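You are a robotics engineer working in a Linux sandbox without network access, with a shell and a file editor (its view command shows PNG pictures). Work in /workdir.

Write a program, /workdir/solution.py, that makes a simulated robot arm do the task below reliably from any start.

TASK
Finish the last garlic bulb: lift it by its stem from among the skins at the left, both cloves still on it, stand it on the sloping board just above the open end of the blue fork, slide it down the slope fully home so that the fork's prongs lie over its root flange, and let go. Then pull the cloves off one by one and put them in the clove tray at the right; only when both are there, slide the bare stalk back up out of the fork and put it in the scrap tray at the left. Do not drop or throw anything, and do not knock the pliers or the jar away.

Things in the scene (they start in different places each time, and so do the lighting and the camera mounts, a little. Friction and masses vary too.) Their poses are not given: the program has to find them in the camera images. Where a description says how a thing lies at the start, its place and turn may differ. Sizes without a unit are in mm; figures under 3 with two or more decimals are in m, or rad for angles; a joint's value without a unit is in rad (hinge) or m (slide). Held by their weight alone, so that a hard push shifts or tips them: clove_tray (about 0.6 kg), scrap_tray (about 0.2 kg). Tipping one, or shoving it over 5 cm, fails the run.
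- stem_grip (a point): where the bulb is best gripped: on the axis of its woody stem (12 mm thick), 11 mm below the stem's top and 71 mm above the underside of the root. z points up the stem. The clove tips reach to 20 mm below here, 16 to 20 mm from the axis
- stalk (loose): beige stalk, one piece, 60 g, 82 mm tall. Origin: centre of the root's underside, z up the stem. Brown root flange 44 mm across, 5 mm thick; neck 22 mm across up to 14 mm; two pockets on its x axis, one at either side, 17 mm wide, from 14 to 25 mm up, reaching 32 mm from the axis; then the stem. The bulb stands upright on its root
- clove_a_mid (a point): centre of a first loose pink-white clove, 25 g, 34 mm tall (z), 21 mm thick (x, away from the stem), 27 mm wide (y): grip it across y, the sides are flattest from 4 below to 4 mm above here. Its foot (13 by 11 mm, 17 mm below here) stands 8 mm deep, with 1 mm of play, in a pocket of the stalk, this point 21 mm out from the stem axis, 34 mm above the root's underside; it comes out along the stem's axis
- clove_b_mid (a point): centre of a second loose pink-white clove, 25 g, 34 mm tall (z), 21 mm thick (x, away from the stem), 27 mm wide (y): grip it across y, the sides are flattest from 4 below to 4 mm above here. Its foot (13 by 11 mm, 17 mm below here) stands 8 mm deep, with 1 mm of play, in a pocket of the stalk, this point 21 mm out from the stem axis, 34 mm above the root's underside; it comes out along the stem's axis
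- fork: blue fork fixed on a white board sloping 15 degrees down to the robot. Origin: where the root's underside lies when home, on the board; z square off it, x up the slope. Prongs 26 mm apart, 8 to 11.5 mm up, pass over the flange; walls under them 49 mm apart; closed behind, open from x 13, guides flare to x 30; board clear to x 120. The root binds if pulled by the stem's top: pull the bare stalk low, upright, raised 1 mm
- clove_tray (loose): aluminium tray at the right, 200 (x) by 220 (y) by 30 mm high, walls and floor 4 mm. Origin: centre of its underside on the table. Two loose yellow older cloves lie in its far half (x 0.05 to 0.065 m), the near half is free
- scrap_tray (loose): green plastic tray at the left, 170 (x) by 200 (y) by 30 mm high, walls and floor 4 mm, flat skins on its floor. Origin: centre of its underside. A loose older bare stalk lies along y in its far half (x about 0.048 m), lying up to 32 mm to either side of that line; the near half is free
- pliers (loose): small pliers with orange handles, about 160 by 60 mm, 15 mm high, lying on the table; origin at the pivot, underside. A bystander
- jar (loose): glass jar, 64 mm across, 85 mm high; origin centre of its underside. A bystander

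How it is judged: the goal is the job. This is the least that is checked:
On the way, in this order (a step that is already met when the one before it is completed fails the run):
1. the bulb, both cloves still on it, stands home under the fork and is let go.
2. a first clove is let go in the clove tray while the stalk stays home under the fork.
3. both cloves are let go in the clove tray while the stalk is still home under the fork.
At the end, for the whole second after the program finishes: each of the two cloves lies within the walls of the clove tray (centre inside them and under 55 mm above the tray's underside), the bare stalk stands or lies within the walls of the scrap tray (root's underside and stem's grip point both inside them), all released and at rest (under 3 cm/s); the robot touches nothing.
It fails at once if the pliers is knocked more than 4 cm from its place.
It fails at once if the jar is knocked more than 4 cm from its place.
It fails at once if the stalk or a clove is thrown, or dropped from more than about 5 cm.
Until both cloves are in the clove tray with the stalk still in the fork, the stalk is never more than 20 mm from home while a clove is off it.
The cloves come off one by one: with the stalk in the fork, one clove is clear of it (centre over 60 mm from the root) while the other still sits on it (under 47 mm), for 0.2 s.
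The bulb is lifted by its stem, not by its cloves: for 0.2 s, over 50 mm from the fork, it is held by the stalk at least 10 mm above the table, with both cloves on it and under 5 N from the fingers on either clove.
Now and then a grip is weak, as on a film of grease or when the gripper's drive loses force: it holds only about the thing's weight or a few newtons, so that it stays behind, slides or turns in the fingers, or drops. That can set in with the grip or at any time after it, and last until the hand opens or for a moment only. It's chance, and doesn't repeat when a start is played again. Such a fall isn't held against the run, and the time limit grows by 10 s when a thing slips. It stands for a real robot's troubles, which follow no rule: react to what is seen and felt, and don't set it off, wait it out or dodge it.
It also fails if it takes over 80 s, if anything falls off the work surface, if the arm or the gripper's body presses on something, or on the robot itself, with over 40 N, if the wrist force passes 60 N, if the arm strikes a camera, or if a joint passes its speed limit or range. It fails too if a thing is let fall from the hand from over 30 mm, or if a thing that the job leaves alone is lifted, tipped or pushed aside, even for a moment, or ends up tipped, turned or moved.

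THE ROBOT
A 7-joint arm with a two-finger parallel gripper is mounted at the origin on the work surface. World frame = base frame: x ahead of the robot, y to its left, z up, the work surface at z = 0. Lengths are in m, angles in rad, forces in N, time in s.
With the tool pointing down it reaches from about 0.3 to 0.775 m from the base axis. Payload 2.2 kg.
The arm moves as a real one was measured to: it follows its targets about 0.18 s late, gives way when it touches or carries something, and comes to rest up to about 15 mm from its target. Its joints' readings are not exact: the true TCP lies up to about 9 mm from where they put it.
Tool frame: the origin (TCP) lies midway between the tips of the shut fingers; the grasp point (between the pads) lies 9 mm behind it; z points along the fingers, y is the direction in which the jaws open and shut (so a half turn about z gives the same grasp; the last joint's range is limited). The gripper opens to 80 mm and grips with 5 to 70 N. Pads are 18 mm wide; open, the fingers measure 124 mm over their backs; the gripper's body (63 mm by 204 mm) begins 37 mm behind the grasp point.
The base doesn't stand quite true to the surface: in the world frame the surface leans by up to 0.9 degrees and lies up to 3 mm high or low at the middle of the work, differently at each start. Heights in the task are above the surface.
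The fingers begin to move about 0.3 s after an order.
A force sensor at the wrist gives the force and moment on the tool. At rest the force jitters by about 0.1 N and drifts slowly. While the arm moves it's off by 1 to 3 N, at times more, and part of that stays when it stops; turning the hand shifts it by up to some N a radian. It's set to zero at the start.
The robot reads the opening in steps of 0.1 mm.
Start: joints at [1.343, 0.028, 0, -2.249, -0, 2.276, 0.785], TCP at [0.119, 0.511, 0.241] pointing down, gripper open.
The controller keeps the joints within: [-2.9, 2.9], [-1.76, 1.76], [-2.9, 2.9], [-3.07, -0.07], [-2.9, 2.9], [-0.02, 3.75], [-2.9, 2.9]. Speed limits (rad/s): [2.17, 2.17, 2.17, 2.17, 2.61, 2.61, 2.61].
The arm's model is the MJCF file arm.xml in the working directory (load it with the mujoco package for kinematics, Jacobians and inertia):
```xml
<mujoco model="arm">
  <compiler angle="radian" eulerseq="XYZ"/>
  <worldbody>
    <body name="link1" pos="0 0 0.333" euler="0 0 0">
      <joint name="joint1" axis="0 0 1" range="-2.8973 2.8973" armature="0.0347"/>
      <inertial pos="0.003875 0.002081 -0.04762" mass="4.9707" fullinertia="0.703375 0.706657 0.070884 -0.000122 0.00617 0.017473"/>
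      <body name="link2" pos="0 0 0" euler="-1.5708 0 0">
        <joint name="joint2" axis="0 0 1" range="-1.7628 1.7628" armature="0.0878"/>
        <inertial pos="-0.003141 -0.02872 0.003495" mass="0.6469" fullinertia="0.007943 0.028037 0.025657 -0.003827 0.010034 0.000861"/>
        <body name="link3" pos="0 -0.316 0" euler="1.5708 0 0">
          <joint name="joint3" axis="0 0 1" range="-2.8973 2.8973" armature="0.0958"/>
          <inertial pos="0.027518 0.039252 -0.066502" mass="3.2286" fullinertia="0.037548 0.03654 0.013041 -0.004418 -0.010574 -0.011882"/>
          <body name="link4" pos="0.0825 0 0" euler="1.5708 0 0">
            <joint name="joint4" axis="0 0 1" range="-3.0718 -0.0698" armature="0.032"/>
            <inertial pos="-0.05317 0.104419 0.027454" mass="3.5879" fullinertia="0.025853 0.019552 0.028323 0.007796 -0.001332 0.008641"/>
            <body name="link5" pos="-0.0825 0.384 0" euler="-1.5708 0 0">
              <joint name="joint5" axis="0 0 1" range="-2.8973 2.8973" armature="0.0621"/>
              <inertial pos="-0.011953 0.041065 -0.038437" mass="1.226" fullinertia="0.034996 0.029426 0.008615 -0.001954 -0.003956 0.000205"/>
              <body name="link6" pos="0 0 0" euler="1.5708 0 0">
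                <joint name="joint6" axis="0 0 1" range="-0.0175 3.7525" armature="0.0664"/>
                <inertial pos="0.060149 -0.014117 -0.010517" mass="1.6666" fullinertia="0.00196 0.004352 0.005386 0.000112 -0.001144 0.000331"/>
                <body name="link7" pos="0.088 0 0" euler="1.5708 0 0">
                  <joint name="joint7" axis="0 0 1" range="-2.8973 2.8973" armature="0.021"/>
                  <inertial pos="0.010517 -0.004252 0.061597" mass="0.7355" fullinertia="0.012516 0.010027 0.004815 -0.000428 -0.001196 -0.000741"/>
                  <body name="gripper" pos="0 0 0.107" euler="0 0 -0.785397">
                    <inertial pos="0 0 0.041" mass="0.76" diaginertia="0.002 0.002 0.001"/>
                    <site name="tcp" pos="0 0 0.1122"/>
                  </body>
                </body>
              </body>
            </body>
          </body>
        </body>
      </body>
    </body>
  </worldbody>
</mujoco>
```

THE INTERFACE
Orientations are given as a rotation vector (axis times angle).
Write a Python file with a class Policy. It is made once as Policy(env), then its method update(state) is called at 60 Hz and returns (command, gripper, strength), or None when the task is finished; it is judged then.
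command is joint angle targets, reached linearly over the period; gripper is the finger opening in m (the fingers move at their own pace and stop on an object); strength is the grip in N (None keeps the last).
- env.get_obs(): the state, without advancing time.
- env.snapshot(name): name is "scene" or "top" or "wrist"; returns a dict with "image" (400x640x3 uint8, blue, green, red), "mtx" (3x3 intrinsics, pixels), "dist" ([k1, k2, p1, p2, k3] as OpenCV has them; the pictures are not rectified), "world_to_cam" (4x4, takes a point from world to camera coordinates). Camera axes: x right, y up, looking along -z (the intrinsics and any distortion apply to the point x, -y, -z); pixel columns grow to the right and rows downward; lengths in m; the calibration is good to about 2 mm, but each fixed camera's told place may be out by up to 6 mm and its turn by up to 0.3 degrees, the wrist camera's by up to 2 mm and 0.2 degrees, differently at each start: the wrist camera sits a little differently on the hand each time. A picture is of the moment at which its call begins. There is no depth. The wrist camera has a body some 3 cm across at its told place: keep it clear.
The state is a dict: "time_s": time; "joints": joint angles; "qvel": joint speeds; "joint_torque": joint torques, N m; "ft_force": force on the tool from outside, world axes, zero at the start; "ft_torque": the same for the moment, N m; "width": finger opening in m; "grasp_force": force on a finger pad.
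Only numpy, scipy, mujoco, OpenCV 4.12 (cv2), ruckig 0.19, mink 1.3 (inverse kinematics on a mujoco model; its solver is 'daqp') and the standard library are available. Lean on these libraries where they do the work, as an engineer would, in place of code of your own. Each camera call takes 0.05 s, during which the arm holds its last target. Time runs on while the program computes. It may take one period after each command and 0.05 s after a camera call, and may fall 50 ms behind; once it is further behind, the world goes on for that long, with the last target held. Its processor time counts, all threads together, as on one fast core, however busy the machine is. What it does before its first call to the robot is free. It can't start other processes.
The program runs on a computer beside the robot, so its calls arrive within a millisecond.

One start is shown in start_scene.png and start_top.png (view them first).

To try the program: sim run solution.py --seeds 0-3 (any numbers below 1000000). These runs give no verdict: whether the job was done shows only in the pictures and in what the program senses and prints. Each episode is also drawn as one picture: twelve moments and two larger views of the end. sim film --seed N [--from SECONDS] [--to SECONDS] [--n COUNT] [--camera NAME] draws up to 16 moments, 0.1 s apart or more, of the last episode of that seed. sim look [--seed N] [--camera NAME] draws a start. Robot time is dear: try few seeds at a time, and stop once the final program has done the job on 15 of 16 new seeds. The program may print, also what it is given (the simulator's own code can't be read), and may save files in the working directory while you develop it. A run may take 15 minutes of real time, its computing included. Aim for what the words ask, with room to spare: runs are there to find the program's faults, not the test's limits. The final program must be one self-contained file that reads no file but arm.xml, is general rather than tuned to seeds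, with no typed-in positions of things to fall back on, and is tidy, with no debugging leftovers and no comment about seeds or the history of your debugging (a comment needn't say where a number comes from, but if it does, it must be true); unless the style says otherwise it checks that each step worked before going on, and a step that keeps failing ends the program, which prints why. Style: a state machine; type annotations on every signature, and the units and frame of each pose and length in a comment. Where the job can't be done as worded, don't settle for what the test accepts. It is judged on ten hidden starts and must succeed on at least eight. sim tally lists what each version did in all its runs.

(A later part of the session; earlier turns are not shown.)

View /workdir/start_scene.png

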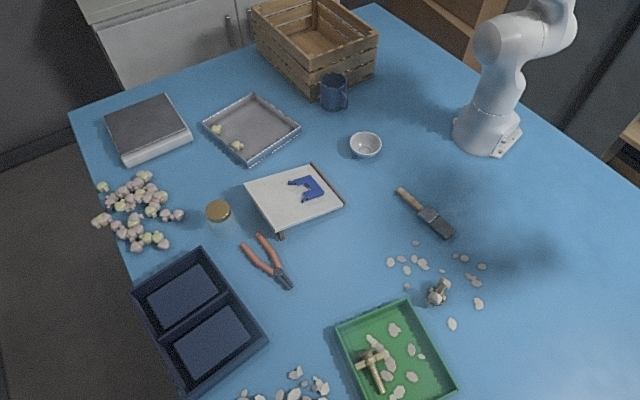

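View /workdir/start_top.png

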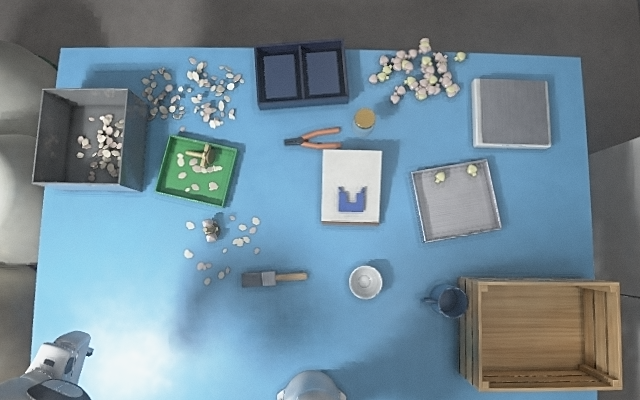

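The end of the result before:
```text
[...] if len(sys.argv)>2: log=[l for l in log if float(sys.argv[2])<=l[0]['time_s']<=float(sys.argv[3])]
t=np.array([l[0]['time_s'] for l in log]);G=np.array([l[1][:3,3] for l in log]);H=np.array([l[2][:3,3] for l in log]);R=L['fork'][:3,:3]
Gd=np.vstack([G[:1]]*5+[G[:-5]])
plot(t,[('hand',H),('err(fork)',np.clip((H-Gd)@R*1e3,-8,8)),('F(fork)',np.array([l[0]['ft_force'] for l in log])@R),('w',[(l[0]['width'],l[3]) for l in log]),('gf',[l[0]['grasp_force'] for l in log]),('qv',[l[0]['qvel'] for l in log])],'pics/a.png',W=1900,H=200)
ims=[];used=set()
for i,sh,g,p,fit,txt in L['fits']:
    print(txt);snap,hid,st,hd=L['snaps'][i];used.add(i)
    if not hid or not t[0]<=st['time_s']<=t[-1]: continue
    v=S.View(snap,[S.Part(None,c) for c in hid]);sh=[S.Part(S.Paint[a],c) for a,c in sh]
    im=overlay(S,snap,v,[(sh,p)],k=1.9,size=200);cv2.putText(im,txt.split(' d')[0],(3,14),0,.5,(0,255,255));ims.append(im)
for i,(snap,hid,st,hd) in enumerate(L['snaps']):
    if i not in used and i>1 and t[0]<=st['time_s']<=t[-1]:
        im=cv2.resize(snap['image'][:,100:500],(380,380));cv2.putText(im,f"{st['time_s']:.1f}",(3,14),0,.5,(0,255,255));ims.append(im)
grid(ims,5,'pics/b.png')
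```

View /workdir/pics/d.png

```bash
cd /workdir && sed -n 275,310p dev/p4_task.py; ls data | wc -l; ls -t data | head -30; sim tally
```

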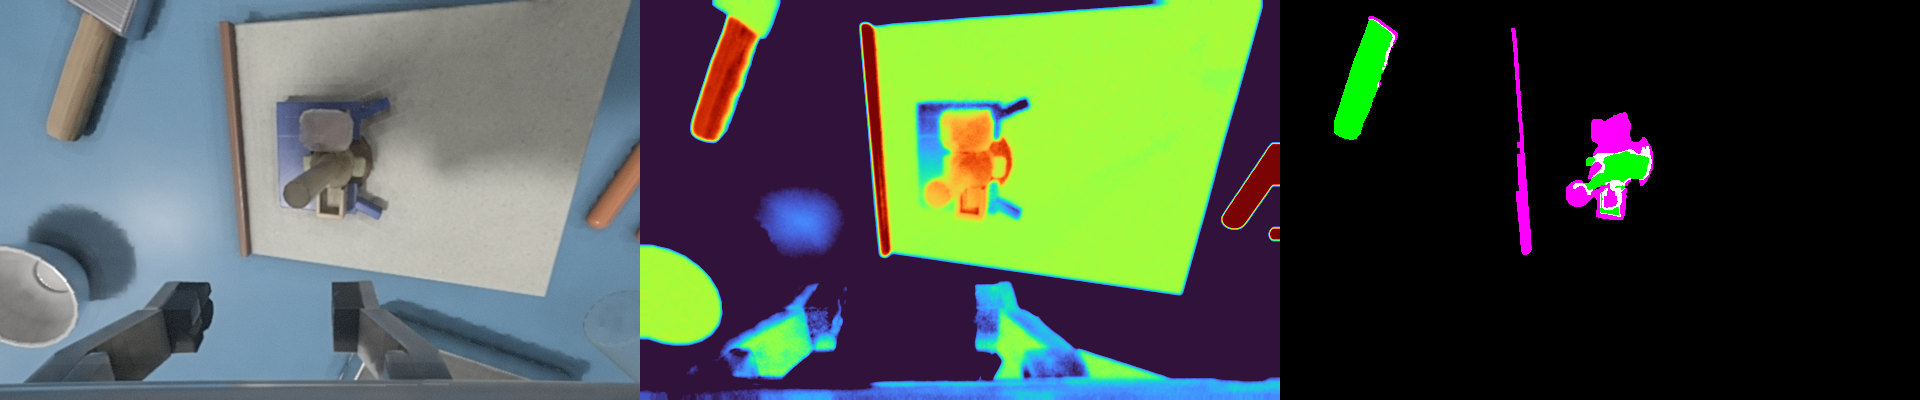

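```text
            raise Failed("something heavy came with it" if sound else "no firm grip on it", remedy)

    def set_down(self, spot: Pose) -> Motion:
        """From above, lower the held thing until it rests on the surface frame `spot`."""
        arm = self.arm
        if (yield from arm.move(spot @ shift(z=13 * MM) @ self.stance, LADEN, arm.empty)):
            yield from arm.settle(2 * MM, 0.4)
            yield from arm.feel(-UP, 27 * MM, 30 * MM, TOUCH)

    def let_go(self) -> Motion:
        """Open the fingers and draw them back from what they held."""
        arm = self.arm
        yield from arm.release(OPEN)
        way = self.fork[:3, 2] if self.on_board(arm.hand[:3, 3]) else UP
        yield from arm.move(shift(*(55 * MM * way)) @ arm.goal)

    def lost(self, thing: str, remedy: Step) -> Failed:
        """The failure to raise when the fingers turn out to be empty."""
        self.arm.opening = OPEN
        return Failed(f"the {thing} slipped out of the fingers", remedy)

    # ------------------------------------------------------------ steps

    def survey(self) -> Motion:
        """Find everything with the fixed cameras, searching the middle, right and left of the arm's reach."""
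        yield
        top, scene = View(self.env.snapshot("top")), View(self.env.snapshot("scene"))
        middle = shift(0.54)
        self.fork, fork_fit = find_fork(top, scene, middle)
        self.clove_tray.pose, clove_tray_fit = find_tray(top, self.clove_tray, middle @ shift(y=-0.32))
        self.scrap_tray.pose, scrap_tray_fit = find_tray(top, self.scrap_tray, middle @ shift(y=0.32))
        self.stalk, bulb_fit = find_bulb(top, scene, middle @ shift(-0.09, 0.27))
        fits = {"fork": fork_fit, "clove tray": clove_tray_fit, "scrap tray": scrap_tray_fit, "bulb": bulb_fit}
        missing = [name for name, fit in fits.items() if fit < GOOD_FIT]
        if missing:
            raise Failed(f"not found: {', '.join(missing)}", Step.SURVEY)
27
run_3728110.pkl
run_3567023.pkl
run_3557754.pkl
run_3494256.pkl
run_2639996.pkl
run_2578290.pkl
run_1283817.pkl
run_1160303.pkl
run_148428.pkl
run_9780395.pkl
run_8010402.pkl
run_7055349.pkl
run_5709892.pkl
run_5699677.pkl
run_5608162.pkl
run_5608053.pkl
run_2815475.pkl
run_8410715.pkl
p1.pkl
start_1799213246013872794.pkl
start_1799213245308331703.pkl
start_1799213243662194660.pkl
start_1799213243570425303.pkl
start_1799213243312695179.pkl
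start_1799213242563939473.pkl
start_1799213209400999597.pkl
start_1799213208610285569.pkl
versions 1-2: 9 runs
version 3, dev/logged.py: 1 runs, on seeds 0; peak wrist force 10 N, highest fall 2 mm, largest shift of a thing to be left alone 0 mm
version 4, dev/logged.py: 1 runs, on seeds 4; peak wrist force 5 N, highest fall 1 mm, largest shift of a thing to be left alone 0 mm
version 5, dev/logged.py: 4 runs, on seeds 4-7; peak wrist force 7 N, highest fall 3 mm, largest shift of a thing to be left alone 0 mm
version 6, dev/inj_1.py: 1 runs, on seeds 1; peak wrist force 3 N, highest fall 55 mm, largest shift of a thing to be left alone 1 mm
version 7, dev/inj_2.py: 1 runs, on seeds 2; peak wrist force 12 N, highest fall 87 mm, largest shift of a thing to be left alone 183 mm
version 8, dev/inj_1.py: 1 runs, on seeds 1; peak wrist force 2 N, highest fall 56 mm, largest shift of a thing to be left alone 0 mm
version 9, dev/inj_2.py: 1 runs, on seeds 2; peak wrist force 13 N, highest fall 109 mm, largest shift of a thing to be left alone 0 mm
version 10, dev/inj_3.py: 1 runs, on seeds 3; peak wrist force 3 N, highest fall 5 mm, largest shift of a thing to be left alone 0 mm
version 11, dev/inj_1.py: 1 runs, on seeds 1; peak wrist force 5 N, highest fall 40 mm, largest shift of a thing to be left alone 0 mm
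version 12, dev/inj_1.py: 1 runs, on seeds 1; peak wrist force 14 N, highest fall 18 mm, largest shift of a thing to be left alone 28 mm
version 13, dev/inj_3.py: 1 runs, on seeds 3; peak wrist force 8 N, highest fall 7 mm, largest shift of a thing to be left alone 0 mm
version 14, dev/logged.py: 4 runs, on seeds 20-23; peak wrist force 7 N, highest fall 2 mm, largest shift of a thing to be left alone 0 mm
The program as it stands hasn't run.
```

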